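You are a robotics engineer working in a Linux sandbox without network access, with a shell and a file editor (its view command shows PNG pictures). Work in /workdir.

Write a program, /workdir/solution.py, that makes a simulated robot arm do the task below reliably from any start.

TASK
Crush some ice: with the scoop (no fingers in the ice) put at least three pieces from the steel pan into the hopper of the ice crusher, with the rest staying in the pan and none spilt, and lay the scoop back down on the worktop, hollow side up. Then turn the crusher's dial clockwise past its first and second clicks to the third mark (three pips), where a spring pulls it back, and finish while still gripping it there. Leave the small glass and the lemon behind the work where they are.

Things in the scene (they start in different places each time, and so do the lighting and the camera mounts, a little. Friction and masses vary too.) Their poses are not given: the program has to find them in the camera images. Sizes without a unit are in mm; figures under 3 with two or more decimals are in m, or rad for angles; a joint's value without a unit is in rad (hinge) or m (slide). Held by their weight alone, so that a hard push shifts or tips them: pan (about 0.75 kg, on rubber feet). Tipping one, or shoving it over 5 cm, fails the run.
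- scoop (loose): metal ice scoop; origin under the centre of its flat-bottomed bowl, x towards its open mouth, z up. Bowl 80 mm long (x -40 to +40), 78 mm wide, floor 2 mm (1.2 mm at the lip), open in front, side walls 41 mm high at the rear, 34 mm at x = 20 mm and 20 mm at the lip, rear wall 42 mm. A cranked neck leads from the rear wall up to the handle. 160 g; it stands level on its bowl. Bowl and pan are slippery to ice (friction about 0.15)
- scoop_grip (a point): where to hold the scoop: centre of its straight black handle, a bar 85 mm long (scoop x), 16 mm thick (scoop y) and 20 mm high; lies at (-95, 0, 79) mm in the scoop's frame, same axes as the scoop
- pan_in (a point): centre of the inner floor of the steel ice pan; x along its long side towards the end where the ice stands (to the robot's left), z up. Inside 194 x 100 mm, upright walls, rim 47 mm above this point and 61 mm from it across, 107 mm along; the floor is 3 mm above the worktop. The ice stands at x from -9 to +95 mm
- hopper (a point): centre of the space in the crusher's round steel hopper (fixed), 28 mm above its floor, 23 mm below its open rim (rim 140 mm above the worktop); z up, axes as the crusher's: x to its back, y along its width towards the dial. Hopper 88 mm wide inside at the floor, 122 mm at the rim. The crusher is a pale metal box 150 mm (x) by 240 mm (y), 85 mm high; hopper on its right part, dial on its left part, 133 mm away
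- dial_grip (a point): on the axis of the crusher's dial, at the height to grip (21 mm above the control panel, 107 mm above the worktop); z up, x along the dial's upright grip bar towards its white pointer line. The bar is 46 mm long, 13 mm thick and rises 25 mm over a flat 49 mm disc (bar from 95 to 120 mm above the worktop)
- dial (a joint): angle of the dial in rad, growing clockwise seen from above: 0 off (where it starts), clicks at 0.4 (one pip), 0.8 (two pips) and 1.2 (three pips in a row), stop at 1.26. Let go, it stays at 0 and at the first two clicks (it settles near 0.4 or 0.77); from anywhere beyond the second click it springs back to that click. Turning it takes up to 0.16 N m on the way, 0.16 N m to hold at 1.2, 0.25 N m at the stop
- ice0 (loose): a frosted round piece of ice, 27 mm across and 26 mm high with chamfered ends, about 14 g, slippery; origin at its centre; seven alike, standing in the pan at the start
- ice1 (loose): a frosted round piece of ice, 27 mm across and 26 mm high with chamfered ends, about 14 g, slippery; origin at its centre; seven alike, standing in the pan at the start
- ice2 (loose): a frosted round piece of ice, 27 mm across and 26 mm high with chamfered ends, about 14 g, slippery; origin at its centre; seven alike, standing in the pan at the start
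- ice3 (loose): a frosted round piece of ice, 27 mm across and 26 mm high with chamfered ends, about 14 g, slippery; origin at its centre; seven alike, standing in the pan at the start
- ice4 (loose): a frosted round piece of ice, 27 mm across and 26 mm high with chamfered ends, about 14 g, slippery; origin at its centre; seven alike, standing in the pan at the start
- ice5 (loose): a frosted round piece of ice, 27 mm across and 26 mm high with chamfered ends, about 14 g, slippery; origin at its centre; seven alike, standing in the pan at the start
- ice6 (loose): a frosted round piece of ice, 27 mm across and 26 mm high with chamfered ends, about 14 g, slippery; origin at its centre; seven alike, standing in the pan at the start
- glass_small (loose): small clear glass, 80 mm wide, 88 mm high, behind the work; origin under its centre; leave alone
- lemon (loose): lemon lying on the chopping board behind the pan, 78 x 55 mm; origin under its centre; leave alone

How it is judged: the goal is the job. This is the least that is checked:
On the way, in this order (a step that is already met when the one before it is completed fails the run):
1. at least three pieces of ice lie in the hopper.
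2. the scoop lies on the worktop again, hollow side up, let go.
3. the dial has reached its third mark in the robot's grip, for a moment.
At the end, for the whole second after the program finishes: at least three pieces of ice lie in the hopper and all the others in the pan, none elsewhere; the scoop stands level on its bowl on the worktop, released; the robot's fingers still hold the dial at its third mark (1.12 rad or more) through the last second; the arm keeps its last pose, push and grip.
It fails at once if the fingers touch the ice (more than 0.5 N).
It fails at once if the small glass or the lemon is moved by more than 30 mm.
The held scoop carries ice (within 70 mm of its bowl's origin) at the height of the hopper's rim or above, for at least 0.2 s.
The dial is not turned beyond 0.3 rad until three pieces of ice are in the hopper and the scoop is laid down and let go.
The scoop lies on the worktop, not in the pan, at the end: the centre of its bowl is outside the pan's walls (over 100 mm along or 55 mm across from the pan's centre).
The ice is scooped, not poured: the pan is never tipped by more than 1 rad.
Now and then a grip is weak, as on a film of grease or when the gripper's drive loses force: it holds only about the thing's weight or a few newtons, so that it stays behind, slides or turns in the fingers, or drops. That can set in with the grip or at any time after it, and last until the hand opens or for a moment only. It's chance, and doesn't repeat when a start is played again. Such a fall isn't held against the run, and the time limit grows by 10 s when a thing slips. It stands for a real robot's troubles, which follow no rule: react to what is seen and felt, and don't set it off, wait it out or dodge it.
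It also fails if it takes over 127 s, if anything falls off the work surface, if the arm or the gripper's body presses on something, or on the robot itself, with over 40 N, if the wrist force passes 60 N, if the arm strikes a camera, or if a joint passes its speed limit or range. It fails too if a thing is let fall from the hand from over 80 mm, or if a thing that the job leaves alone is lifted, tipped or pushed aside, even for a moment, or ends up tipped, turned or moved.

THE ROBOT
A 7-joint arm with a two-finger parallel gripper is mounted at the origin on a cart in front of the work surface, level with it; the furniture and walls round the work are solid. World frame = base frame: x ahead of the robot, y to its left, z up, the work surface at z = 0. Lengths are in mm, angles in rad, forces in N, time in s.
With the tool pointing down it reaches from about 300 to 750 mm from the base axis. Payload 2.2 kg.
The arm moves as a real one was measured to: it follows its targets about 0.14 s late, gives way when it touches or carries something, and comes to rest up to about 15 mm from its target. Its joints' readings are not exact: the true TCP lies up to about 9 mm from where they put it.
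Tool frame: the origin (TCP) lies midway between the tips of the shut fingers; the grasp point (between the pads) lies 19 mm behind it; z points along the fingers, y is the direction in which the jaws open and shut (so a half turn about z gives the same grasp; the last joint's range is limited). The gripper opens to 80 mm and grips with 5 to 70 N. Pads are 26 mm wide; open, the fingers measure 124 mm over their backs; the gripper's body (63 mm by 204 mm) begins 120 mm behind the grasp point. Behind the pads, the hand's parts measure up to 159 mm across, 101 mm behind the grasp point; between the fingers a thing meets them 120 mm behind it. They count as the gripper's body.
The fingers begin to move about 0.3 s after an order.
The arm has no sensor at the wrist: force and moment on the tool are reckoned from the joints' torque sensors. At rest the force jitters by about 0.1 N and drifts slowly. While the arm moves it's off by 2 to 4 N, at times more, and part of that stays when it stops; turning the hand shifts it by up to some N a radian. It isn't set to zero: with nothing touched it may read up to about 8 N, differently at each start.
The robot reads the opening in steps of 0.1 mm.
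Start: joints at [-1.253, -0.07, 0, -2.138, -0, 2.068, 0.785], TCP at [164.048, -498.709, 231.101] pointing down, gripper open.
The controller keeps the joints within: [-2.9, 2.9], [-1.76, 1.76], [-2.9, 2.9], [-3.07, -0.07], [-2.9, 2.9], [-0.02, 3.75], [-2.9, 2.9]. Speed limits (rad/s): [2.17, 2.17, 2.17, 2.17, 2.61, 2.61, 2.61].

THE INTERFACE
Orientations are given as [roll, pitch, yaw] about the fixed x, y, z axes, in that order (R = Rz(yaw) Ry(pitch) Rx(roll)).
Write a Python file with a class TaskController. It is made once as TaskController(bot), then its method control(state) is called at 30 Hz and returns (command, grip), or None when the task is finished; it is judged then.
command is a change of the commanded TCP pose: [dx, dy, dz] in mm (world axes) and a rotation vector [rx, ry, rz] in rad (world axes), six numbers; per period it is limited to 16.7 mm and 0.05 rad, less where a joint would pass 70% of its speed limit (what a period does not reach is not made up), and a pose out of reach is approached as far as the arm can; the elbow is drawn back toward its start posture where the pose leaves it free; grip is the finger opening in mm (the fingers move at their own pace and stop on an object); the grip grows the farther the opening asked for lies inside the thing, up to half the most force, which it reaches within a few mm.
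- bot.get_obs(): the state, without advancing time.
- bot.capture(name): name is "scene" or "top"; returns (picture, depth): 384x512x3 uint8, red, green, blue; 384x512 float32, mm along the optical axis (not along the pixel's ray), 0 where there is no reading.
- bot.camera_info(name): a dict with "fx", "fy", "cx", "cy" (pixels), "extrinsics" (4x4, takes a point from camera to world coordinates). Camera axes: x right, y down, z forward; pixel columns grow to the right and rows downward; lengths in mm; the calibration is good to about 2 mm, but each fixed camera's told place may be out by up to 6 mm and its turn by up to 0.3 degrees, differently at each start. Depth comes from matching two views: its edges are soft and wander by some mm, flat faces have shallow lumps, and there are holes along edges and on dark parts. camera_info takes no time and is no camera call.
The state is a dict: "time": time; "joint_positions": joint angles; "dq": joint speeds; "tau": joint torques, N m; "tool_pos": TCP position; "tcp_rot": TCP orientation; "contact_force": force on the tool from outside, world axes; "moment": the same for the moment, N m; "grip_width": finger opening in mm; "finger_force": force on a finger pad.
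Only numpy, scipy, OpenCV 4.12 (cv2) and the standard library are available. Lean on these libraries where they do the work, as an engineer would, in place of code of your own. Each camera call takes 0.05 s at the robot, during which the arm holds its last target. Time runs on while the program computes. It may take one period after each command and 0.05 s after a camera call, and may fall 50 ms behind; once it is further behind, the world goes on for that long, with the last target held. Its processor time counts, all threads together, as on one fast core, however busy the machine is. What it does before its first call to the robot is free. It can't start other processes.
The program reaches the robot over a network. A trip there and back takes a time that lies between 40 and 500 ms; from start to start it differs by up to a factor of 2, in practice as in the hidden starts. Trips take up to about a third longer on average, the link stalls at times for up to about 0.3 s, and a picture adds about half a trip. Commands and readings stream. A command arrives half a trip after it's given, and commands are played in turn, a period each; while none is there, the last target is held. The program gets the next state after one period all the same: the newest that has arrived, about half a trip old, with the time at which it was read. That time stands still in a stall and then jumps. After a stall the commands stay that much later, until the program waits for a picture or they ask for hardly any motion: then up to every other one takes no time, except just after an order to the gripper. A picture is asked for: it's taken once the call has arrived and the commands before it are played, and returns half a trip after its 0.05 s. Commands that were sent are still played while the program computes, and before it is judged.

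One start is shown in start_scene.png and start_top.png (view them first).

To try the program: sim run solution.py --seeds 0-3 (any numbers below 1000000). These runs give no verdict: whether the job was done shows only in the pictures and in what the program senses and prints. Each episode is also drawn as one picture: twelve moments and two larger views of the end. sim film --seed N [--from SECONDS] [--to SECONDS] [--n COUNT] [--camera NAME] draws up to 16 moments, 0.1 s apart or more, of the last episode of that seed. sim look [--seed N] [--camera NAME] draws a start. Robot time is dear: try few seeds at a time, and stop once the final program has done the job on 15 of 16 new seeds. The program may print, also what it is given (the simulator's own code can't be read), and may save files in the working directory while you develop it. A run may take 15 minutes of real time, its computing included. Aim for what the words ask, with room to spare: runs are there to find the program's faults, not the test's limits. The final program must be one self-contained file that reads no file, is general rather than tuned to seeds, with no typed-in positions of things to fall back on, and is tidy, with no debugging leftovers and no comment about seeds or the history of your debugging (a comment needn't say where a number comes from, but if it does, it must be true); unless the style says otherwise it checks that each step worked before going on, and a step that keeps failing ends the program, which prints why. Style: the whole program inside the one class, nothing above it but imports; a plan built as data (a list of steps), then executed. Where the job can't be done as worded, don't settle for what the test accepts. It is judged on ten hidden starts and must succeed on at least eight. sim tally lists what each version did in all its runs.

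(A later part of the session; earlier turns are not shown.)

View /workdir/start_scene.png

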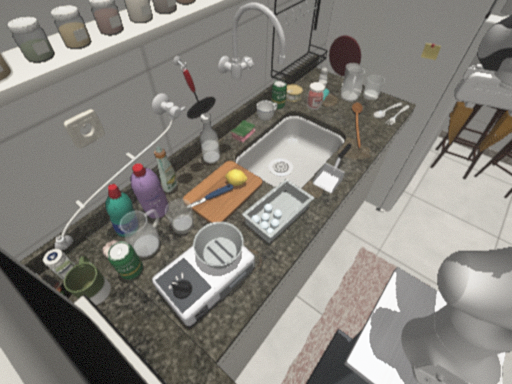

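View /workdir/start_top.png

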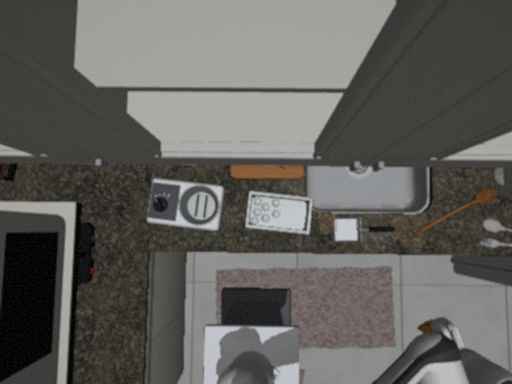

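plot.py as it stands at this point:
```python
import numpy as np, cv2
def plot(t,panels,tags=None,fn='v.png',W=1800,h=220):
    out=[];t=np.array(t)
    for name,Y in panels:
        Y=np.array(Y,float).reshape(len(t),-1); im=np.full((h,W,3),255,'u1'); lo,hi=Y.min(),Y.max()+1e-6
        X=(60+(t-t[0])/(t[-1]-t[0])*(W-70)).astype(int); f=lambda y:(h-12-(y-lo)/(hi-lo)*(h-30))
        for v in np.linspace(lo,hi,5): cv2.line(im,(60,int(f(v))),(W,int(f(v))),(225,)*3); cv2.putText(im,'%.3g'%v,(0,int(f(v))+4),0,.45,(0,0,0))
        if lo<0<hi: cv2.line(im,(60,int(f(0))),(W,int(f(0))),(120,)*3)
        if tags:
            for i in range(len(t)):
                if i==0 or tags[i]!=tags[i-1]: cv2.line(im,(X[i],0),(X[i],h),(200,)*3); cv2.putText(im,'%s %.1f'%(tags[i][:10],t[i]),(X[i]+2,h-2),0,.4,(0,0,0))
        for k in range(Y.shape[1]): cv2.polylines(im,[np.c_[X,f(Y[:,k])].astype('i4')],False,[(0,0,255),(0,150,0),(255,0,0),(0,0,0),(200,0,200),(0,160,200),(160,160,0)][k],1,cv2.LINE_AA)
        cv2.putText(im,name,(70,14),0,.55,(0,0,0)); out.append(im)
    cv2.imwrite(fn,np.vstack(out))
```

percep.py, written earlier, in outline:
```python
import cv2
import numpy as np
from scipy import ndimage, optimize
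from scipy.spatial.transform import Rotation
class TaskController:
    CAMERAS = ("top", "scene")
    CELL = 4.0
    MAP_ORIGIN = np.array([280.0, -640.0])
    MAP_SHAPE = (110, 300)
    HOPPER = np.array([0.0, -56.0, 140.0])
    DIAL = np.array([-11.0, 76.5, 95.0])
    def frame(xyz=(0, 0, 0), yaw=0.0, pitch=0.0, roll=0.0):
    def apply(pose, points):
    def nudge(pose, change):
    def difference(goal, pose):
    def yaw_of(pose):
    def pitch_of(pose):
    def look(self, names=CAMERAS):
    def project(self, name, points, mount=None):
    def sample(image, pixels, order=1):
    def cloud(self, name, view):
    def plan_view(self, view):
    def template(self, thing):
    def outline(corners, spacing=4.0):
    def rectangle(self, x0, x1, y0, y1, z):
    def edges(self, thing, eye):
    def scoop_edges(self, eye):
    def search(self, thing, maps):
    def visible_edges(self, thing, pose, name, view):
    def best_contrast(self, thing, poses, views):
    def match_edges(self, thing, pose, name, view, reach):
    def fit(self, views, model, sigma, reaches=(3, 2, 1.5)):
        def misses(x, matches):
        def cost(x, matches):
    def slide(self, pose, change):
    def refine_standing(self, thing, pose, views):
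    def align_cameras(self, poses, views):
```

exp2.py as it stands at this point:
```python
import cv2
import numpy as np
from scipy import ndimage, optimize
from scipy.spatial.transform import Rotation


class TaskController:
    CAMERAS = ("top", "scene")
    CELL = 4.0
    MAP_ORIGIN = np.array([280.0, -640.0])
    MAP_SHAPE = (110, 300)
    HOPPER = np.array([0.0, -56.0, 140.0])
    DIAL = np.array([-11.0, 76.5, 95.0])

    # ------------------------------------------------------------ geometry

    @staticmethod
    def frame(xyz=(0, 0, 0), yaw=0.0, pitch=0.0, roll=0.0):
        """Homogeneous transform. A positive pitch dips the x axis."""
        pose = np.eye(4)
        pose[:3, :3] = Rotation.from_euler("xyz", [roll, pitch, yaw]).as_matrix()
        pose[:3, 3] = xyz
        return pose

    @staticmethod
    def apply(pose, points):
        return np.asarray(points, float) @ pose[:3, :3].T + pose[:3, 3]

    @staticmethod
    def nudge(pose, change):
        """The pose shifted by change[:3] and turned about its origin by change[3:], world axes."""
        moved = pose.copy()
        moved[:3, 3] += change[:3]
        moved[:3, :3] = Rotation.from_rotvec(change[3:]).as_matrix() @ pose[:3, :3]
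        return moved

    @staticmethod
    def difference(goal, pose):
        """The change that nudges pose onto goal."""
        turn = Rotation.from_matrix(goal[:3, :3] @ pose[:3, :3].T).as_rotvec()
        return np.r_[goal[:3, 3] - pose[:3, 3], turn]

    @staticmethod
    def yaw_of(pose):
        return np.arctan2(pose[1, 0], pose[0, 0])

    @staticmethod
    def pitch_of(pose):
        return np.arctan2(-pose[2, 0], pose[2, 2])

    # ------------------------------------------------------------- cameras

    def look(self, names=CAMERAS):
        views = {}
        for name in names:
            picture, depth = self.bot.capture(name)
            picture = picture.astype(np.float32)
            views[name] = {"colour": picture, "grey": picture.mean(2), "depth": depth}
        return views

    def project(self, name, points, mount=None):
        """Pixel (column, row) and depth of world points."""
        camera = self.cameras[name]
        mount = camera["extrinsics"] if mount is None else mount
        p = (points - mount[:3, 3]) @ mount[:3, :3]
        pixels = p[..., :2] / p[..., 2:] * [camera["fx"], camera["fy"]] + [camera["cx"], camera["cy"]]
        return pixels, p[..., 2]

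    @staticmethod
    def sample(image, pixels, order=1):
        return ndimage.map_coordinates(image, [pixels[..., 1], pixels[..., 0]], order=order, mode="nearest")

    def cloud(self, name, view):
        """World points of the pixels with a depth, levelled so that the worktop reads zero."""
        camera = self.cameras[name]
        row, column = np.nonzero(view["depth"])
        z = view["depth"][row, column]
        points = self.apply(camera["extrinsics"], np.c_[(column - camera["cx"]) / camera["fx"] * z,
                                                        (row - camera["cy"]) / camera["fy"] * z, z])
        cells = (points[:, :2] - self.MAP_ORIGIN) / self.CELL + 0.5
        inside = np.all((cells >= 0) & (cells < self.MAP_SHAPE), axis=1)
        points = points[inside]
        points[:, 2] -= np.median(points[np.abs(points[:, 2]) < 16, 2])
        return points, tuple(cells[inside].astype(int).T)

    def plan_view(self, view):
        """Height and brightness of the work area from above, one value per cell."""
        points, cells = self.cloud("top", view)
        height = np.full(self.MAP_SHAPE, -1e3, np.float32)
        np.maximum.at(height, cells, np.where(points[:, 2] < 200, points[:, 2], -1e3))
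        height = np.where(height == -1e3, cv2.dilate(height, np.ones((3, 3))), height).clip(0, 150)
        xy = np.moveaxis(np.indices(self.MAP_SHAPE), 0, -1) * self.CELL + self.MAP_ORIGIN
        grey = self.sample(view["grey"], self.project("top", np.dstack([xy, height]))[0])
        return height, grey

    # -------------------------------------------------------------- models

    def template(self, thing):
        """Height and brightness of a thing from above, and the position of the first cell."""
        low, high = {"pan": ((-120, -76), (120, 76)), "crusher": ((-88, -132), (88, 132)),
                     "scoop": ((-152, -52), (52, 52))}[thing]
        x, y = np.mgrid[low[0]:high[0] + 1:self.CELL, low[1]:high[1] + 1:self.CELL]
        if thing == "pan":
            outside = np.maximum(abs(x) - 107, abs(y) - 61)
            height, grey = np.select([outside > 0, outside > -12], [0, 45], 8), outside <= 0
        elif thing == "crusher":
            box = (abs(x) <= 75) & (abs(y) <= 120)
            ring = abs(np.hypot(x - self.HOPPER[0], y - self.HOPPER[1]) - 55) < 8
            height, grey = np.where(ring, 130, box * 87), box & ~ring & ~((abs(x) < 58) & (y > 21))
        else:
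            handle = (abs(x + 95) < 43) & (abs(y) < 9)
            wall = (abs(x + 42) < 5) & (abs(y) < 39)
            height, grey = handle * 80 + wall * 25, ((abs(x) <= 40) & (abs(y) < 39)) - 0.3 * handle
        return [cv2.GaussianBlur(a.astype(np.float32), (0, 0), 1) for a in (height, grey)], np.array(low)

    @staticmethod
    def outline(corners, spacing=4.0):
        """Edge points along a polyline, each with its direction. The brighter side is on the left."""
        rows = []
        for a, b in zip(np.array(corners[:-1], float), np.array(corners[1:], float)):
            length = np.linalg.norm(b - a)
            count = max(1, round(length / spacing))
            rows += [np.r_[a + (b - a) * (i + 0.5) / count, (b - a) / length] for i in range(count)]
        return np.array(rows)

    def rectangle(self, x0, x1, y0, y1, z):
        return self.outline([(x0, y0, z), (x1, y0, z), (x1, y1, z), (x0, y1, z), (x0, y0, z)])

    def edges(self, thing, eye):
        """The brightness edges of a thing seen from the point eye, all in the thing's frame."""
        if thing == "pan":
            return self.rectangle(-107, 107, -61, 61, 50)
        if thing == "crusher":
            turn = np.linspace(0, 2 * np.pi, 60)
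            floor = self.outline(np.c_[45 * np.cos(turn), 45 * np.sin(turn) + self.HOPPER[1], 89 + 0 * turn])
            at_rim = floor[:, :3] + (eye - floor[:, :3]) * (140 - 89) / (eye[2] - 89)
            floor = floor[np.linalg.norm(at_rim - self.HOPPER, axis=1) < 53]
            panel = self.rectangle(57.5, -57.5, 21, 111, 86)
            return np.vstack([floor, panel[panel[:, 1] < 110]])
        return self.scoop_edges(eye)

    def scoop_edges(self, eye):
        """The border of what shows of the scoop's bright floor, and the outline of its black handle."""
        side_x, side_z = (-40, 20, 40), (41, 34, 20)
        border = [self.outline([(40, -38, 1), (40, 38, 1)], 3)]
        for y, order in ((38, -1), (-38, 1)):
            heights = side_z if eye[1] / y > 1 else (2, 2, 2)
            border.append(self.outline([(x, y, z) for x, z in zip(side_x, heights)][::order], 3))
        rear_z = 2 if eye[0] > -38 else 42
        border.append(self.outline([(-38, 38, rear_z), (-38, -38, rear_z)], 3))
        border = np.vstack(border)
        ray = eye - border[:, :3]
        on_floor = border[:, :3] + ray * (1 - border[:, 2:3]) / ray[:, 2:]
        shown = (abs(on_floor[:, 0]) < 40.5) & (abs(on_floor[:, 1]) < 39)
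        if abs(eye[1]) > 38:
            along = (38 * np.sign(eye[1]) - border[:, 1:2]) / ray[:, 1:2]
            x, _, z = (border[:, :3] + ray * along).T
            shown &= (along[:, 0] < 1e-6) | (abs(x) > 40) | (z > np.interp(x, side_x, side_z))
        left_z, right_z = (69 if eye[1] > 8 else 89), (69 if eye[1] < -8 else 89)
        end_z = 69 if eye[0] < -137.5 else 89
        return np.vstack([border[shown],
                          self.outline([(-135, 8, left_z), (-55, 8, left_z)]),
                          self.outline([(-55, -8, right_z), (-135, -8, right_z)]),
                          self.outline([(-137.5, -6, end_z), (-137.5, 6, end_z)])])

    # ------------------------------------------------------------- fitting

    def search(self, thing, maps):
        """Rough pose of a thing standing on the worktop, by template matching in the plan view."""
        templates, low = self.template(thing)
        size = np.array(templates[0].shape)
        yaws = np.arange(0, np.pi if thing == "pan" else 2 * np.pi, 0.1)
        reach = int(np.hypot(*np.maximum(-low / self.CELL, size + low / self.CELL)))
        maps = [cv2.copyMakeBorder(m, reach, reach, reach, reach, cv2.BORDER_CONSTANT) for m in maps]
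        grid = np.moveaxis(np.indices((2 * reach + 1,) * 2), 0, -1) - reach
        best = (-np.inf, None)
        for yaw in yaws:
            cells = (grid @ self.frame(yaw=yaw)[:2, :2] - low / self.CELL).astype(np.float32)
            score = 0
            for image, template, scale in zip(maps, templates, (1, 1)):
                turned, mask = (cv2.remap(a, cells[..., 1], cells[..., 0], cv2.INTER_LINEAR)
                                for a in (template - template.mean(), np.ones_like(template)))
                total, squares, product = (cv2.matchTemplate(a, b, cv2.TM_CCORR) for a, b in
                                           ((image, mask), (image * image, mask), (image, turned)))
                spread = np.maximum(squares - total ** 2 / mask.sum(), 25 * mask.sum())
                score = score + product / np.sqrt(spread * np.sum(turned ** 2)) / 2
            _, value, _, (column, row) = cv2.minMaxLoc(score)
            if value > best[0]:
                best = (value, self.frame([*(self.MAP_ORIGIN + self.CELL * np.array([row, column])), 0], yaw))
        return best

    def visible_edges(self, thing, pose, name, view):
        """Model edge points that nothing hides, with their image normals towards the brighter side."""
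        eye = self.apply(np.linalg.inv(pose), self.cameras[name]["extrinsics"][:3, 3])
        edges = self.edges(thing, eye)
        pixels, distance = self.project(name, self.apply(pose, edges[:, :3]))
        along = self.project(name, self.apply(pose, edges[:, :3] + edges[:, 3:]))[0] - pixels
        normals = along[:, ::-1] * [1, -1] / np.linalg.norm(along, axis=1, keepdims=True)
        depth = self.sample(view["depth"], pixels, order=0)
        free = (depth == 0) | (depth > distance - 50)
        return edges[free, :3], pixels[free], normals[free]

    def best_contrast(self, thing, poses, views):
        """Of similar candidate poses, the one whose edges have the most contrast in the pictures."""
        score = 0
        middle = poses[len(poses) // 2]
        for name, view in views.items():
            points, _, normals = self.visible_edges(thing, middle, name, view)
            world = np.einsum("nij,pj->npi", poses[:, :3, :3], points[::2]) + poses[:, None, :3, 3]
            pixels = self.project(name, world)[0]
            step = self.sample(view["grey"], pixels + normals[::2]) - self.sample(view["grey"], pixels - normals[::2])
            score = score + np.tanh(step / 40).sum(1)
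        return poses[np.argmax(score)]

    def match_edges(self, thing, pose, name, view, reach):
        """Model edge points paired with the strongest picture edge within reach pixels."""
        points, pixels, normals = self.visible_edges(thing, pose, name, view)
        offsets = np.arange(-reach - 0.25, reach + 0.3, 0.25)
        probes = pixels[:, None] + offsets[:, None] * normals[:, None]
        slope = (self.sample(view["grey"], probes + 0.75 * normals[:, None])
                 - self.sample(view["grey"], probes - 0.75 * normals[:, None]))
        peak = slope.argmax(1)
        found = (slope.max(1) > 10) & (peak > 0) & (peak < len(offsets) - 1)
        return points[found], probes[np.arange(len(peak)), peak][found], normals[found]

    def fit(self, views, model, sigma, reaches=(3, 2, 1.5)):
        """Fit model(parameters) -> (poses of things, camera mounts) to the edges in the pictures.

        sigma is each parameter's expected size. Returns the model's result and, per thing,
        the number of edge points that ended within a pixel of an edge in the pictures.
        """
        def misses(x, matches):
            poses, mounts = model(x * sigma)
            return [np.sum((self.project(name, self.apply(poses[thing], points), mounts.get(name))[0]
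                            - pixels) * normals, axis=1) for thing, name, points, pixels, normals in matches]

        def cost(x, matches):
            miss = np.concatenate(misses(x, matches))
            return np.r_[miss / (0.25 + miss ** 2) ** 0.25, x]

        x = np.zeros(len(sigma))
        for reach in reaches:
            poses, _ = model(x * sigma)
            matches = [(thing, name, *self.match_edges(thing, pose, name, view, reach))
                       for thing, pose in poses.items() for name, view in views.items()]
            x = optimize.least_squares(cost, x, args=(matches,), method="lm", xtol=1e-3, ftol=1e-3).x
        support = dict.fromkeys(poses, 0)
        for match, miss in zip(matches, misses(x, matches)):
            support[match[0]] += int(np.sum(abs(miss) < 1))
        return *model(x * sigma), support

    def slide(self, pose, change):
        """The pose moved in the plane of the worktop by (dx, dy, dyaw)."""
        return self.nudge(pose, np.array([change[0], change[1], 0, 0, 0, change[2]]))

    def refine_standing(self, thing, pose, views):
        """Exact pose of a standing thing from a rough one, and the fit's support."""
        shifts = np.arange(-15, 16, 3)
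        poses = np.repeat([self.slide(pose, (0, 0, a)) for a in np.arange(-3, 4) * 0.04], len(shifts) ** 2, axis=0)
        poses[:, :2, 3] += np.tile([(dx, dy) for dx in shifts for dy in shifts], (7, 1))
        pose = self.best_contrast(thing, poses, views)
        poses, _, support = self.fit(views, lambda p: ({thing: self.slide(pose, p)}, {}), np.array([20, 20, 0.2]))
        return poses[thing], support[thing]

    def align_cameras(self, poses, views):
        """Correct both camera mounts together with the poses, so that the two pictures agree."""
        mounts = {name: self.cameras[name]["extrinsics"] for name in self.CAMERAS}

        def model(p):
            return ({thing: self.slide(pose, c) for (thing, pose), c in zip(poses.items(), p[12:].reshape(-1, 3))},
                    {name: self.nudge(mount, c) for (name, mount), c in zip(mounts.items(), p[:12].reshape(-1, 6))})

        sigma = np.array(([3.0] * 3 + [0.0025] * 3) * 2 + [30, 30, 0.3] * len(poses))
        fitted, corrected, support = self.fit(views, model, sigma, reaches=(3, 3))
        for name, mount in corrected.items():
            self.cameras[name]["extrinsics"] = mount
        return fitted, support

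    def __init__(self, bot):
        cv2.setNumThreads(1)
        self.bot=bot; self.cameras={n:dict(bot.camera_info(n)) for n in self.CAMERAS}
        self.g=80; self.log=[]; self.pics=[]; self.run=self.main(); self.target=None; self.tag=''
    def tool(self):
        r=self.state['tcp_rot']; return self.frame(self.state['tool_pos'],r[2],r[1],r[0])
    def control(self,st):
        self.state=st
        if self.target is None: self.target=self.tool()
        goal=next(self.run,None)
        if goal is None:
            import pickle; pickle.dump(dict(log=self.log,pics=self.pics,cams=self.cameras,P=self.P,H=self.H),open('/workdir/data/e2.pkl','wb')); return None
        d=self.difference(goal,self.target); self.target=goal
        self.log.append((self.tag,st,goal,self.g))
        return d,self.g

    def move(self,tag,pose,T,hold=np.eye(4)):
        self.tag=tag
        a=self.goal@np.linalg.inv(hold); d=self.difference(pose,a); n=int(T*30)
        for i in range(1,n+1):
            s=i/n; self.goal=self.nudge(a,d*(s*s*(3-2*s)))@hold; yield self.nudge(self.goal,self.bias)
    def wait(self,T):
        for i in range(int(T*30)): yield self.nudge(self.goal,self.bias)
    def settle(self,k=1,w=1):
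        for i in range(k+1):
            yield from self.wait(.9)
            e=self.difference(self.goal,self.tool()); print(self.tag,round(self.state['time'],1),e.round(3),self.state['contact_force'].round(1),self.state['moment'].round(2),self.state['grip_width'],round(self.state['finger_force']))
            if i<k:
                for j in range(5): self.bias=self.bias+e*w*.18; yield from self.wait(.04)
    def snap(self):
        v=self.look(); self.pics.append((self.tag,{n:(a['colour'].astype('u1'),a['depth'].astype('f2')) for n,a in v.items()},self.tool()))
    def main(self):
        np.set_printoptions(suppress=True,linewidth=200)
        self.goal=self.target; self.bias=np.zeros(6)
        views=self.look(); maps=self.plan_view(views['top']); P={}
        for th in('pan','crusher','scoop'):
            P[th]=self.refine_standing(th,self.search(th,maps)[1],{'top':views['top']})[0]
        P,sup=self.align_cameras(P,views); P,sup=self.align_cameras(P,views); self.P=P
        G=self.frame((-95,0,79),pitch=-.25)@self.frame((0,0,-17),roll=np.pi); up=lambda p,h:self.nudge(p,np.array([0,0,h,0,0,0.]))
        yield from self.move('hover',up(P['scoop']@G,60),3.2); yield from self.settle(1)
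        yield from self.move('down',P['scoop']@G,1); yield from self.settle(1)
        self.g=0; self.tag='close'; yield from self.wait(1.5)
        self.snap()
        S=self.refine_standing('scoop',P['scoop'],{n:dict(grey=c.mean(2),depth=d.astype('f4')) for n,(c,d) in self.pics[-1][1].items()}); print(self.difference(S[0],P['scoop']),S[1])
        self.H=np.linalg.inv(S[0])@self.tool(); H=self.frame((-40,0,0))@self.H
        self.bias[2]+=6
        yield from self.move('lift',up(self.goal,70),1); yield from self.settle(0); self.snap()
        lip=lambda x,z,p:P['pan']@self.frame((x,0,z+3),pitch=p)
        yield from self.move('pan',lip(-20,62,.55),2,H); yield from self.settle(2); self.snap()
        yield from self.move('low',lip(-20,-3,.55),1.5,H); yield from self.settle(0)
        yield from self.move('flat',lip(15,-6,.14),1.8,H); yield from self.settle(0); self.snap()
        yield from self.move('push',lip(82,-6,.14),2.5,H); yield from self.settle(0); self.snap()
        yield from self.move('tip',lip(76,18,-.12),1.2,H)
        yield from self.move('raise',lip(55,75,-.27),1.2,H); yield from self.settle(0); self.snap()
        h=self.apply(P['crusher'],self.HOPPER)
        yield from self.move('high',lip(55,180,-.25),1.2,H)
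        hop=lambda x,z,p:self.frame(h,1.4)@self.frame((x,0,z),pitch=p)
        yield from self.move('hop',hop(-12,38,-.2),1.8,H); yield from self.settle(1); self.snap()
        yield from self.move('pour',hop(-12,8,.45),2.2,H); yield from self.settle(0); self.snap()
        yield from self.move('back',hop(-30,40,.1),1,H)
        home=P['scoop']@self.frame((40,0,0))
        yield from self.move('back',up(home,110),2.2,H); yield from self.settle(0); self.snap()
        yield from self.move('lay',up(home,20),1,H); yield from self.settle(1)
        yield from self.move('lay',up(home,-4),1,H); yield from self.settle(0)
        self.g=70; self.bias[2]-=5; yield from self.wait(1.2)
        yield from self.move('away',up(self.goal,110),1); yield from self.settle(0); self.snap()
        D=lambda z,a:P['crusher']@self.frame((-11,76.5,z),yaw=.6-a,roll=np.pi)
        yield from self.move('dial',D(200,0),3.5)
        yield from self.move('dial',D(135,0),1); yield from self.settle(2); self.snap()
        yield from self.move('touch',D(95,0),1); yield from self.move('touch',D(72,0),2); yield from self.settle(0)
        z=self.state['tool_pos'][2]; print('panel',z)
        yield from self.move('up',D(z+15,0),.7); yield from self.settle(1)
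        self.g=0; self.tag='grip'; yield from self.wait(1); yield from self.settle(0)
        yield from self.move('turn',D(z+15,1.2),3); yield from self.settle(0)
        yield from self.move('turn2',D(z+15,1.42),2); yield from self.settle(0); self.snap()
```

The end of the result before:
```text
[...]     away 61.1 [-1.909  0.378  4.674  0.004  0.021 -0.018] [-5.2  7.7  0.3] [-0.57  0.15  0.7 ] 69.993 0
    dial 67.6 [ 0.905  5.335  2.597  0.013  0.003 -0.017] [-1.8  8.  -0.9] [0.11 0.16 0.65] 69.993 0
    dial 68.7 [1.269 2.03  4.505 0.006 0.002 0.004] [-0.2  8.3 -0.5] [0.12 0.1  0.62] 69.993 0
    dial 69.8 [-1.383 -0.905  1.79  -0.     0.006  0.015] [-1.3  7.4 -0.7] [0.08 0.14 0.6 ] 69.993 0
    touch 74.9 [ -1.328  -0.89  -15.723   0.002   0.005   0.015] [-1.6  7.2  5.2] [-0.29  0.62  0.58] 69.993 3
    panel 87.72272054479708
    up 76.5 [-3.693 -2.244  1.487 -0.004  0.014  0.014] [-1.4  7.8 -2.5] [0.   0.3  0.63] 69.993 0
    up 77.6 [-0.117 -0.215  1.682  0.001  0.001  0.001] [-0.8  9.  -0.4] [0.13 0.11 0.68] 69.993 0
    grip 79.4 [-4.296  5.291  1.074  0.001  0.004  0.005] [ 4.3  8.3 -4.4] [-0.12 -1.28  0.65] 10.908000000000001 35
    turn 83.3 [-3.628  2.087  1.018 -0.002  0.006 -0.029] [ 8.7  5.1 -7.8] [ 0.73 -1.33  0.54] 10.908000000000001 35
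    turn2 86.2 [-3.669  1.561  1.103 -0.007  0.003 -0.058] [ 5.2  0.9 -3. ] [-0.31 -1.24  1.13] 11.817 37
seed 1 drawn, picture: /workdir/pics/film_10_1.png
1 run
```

```bash
cd /workdir; cat > a2.py <<'E'
import pickle,numpy as np,cv2
from plot import plot
from percep import TaskController as T
c=T();d=pickle.load(open('data/e2.pkl','rb'));L=d['log'];c.cameras=d['cams']
tool=lambda s:c.frame(s['tool_pos'],*s['tcp_rot'][::-1])
A=[l for l in L if 20<l[1]['time']<37]
t=[l[1]['time'] for l in A];E=np.array([c.difference(l[2],tool(l[1])) for l in A])
lip=[np.linalg.inv(d['P']['pan'])@tool(l[1])@np.linalg.inv(d['H'])@c.frame((40,0,0)) for l in A]
F=np.array([l[1]['contact_force'] for l in A])
plot(t,[('err',E[:,:3].clip(-30,30)),('lipx',[p[0,3] for p in lip]),('lip yz',[p[1:3,3].clip(-20,20) for p in lip]),('pitch',[c.pitch_of(p) for p in lip]),('F',F-F[0])],[l[0] for l in A],fn='v3.png',h=180)
A=[l for l in L if 76<l[1]['time']]
t=[l[1]['time'] for l in A];M=np.array([l[1]['moment'] for l in A]);F=np.array([l[1]['contact_force'] for l in A])
plot(t,[('ang',[[c.yaw_of(d['P']['crusher'])+.6-c.yaw_of(x) for x in (l[2],tool(l[1]))] for l in A]),('Mz',M[:,2]),('F',F-F[0]),('w',[min(15,l[1]['grip_width']) for l in A])],[l[0] for l in A],fn='v4.png',h=180)
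cv2.imwrite('v.png',np.vstack([cv2.imread('v3.png'),cv2.imread('v4.png')]))
R=[]
for tag,v,p in d['pics']:
    S=p@np.linalg.inv(d['H']); r=[]
    for n in c.CAMERAS:
        u,w=c.project(n,(S if tag not in('dial','turn2','away') else d['P']['crusher'])[:3,3])[0].astype(int)
        im=cv2.resize(v[n][0][w-40:w+40,u-45:u+45,::-1],None,fx=4,fy=4,interpolation=cv2.INTER_CUBIC)
        for q in c.visible_edges('scoop',S,n,dict(depth=v[n][1].astype('f4')))[1][::2]: cv2.circle(im,(int((q[0]-u+45.5)*4),int((q[1]-w+40.5)*4)),1,(0,0,255),-1)
        cv2.putText(im,tag,(4,14),0,.5,(0,255,255)); r.append(im)
    R.append(np.vstack(r))
cv2.imwrite('v2.png',np.vstack([np.hstack(R[:6]),np.hstack(R[6:12])]))
E
python3 a2.py
```

View /workdir/v.png

View /workdir/v2.png

View /workdir/pics/film_10_1.png

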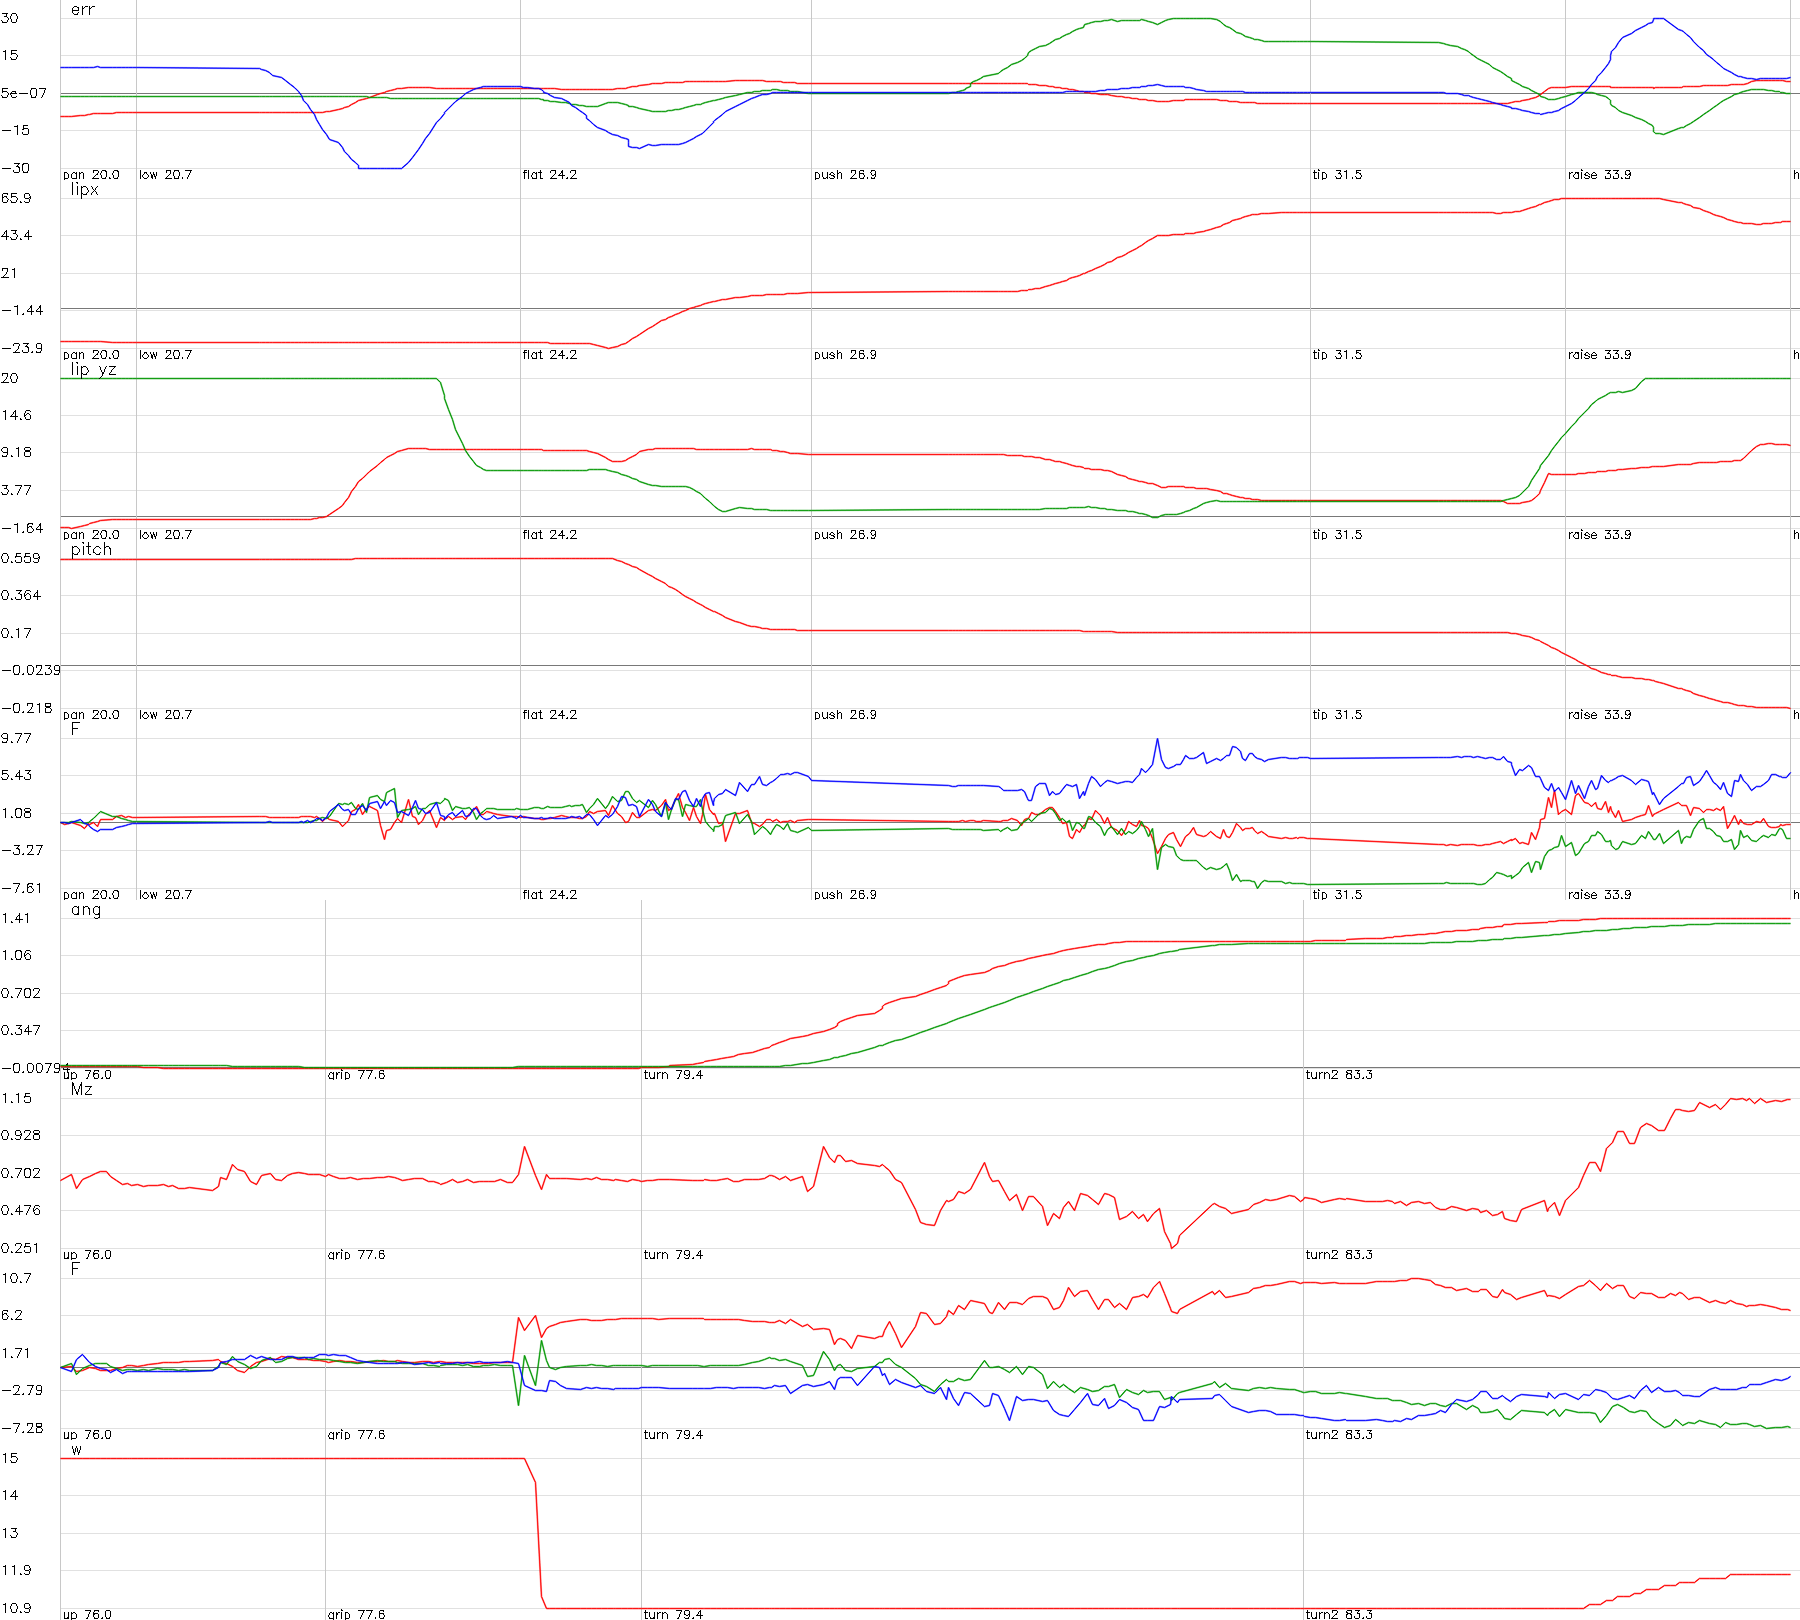

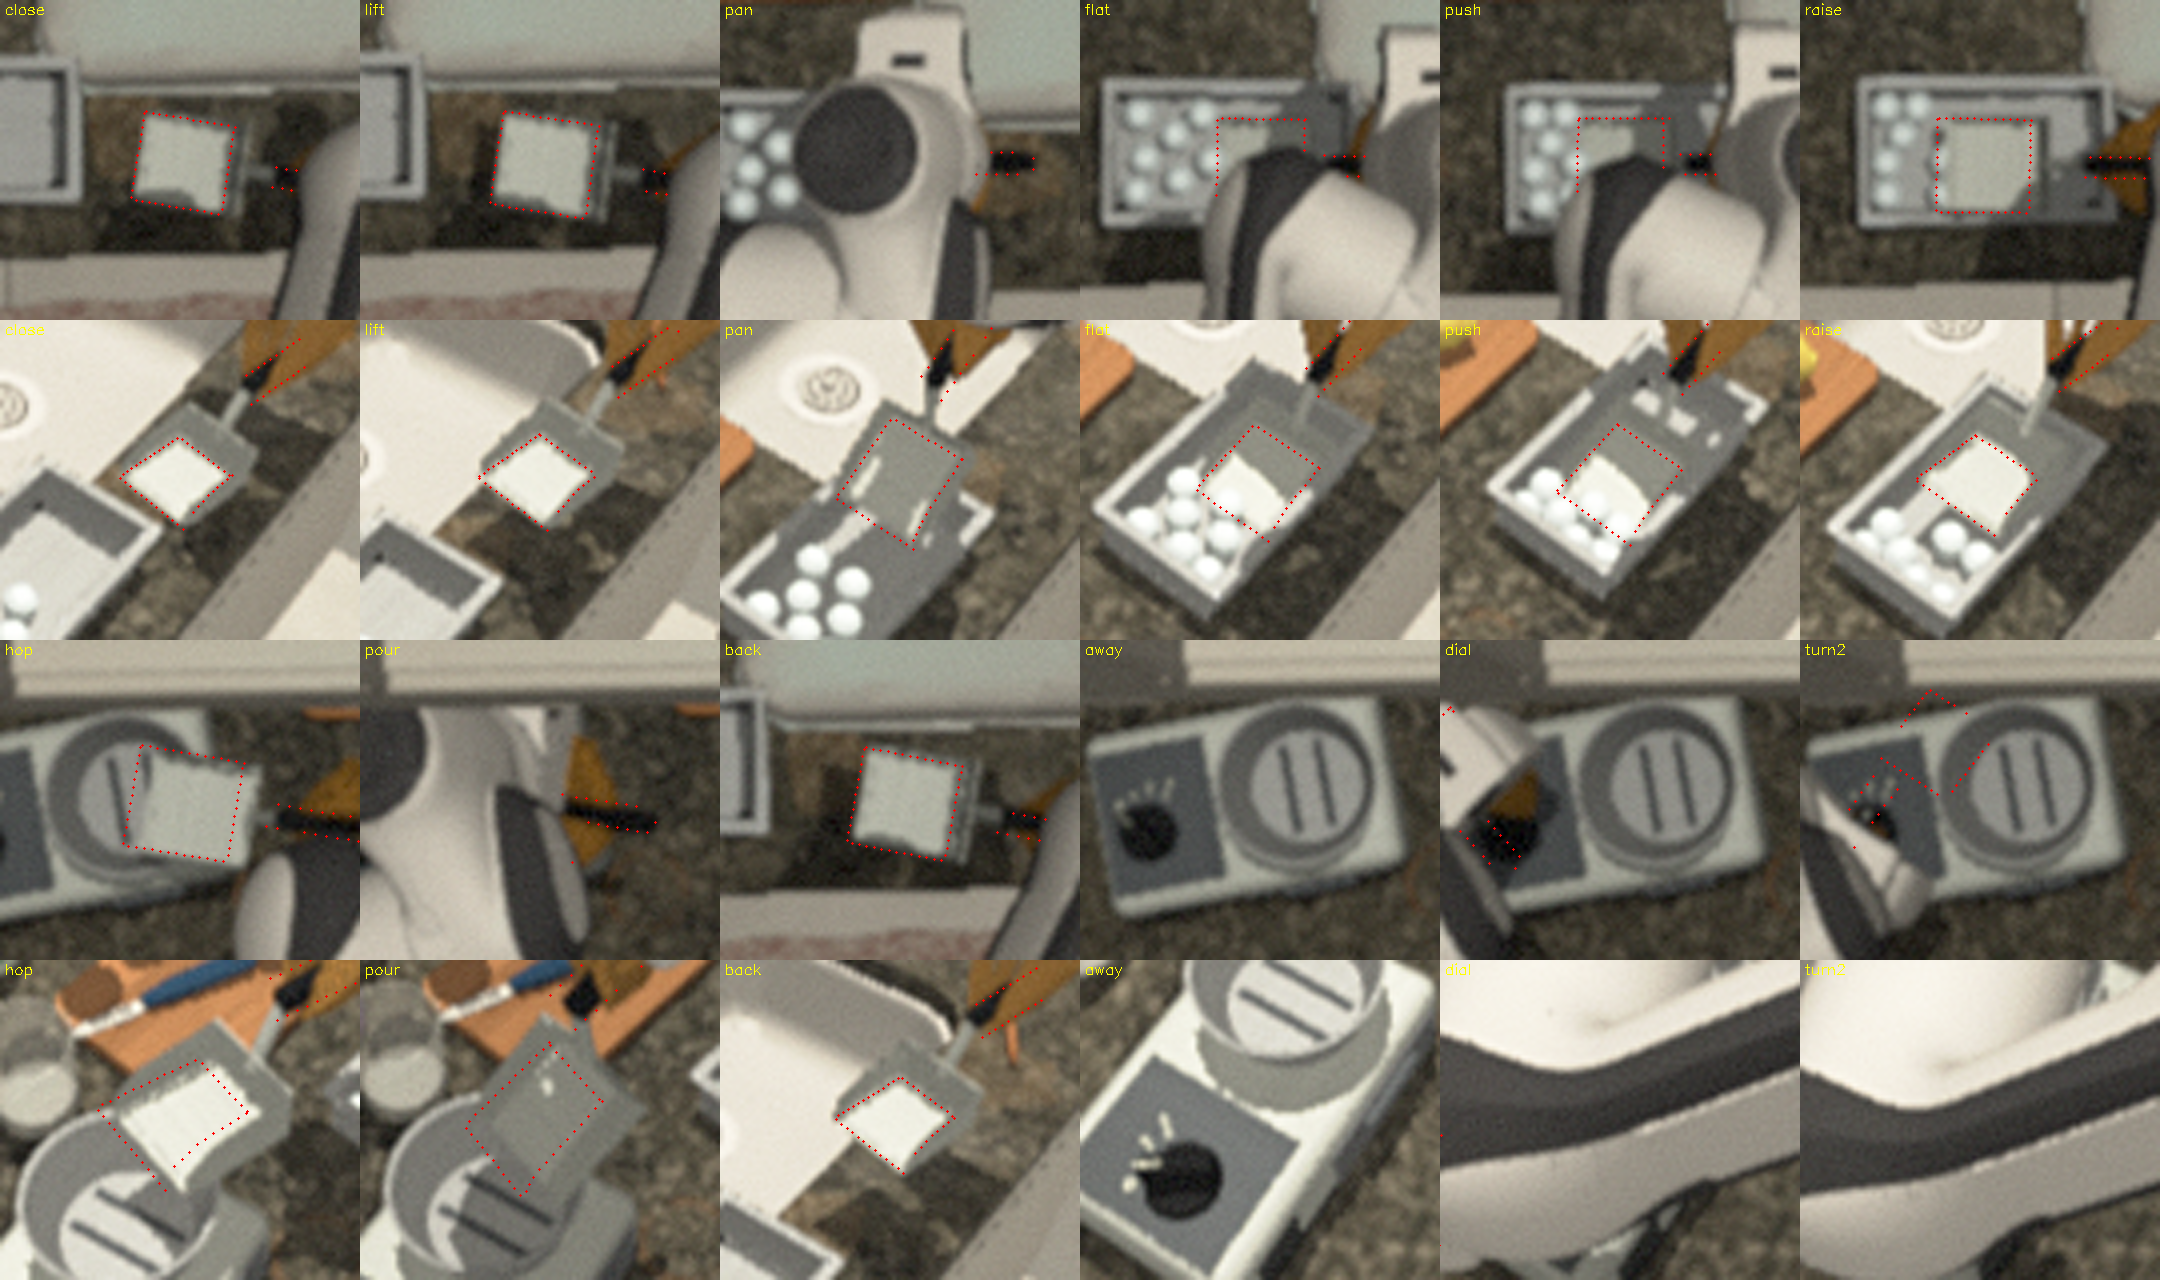

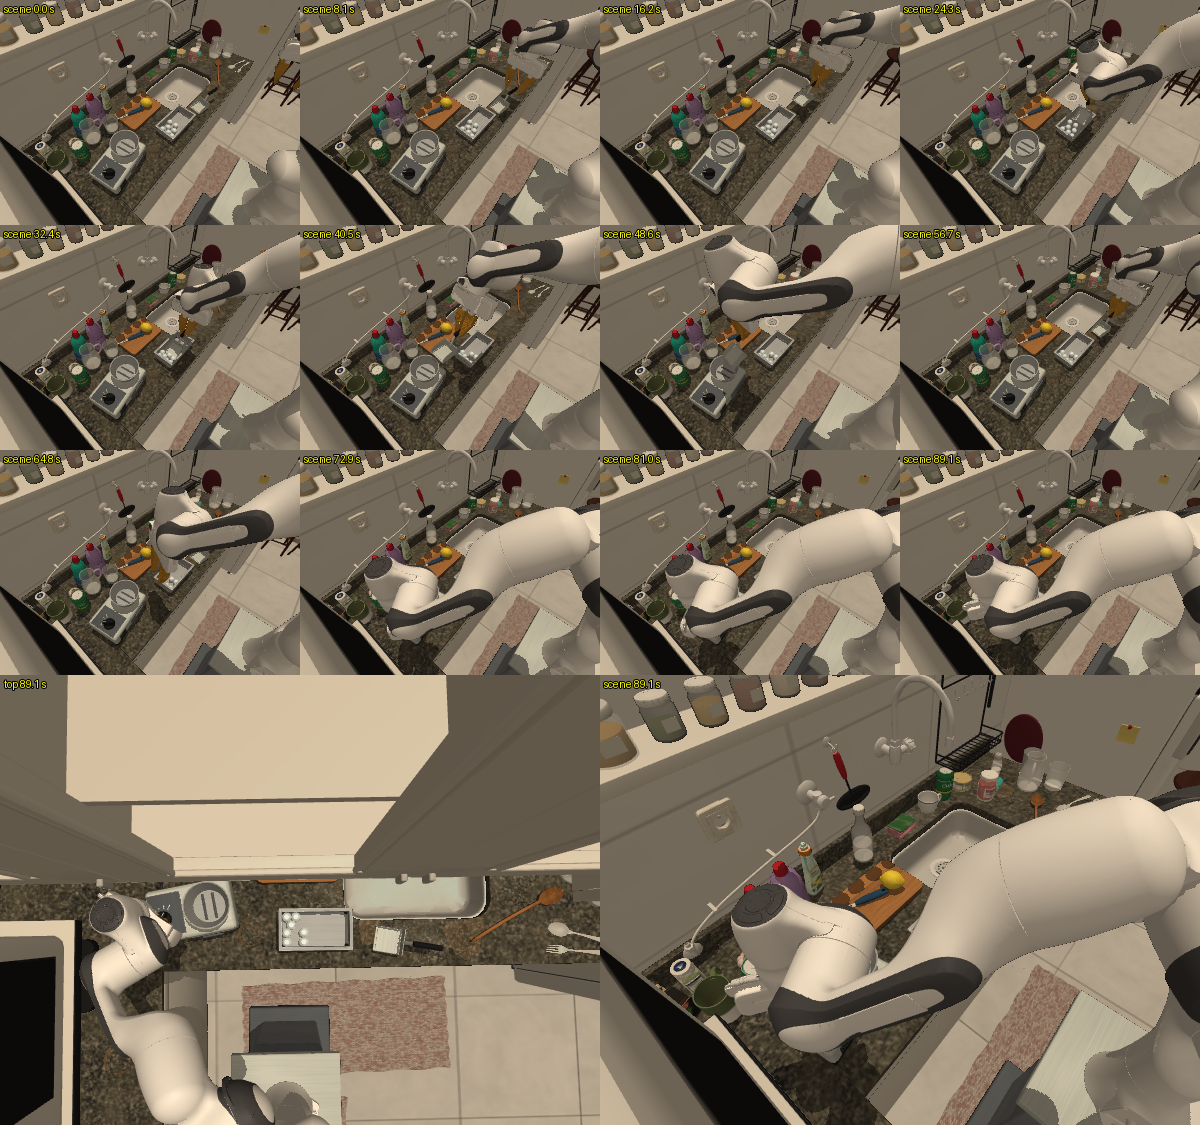

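```bash
cd /workdir; cat > p3.py <<'E'
import numpy as np, cv2, pickle
from percep import TaskController as T
from scipy import ndimage
R=[];ICE=[]
for k in range(8):
    d=pickle.load(open(f'data/g{k}.pkl','rb'))
    c=T(); c.cameras={n:dict(d[n+'_i']) for n in T.CAMERAS}
    class B: capture=staticmethod(lambda n:d[n][0])
    c.bot=B
    views=c.look(); maps=c.plan_view(views['top']); P={}
    for th in('pan','crusher','scoop'): P[th]=c.refine_standing(th,c.search(th,maps)[1],{'top':views['top']})[0]
    P,sup=c.align_cameras(P,views); P,sup=c.align_cameras(P,views)
    x,y=np.meshgrid(np.arange(-30,110,.5),np.arange(60,-60,-.5)); W=c.apply(P['pan'],np.dstack([x,y,x*0+29])); r=[]
    for n in T.CAMERAS:
        px=c.project(n,W)[0].astype('f4'); im=cv2.remap(views[n]['colour'],px[...,0],px[...,1],cv2.INTER_CUBIC)
        r.append(im[...,::-1].clip(0,255).astype('u1'))
        q=(im[...,2]+im[...,1]-2*im[...,0])/im.sum(2); r.append(cv2.cvtColor((128+(q-np.median(q))*1500).clip(0,255).astype('u1'),8))
        h=c.sample(views[n]['depth'],px); h=c.project(n,W)[1]-h; r.append(cv2.applyColorMap(((h+35)*5).clip(0,255).astype('u1'),cv2.COLORMAP_TURBO))
    R.append(np.vstack(r))
cv2.imwrite('v.png',np.hstack(R))
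E
python3 p3.py
```

View /workdir/v.png

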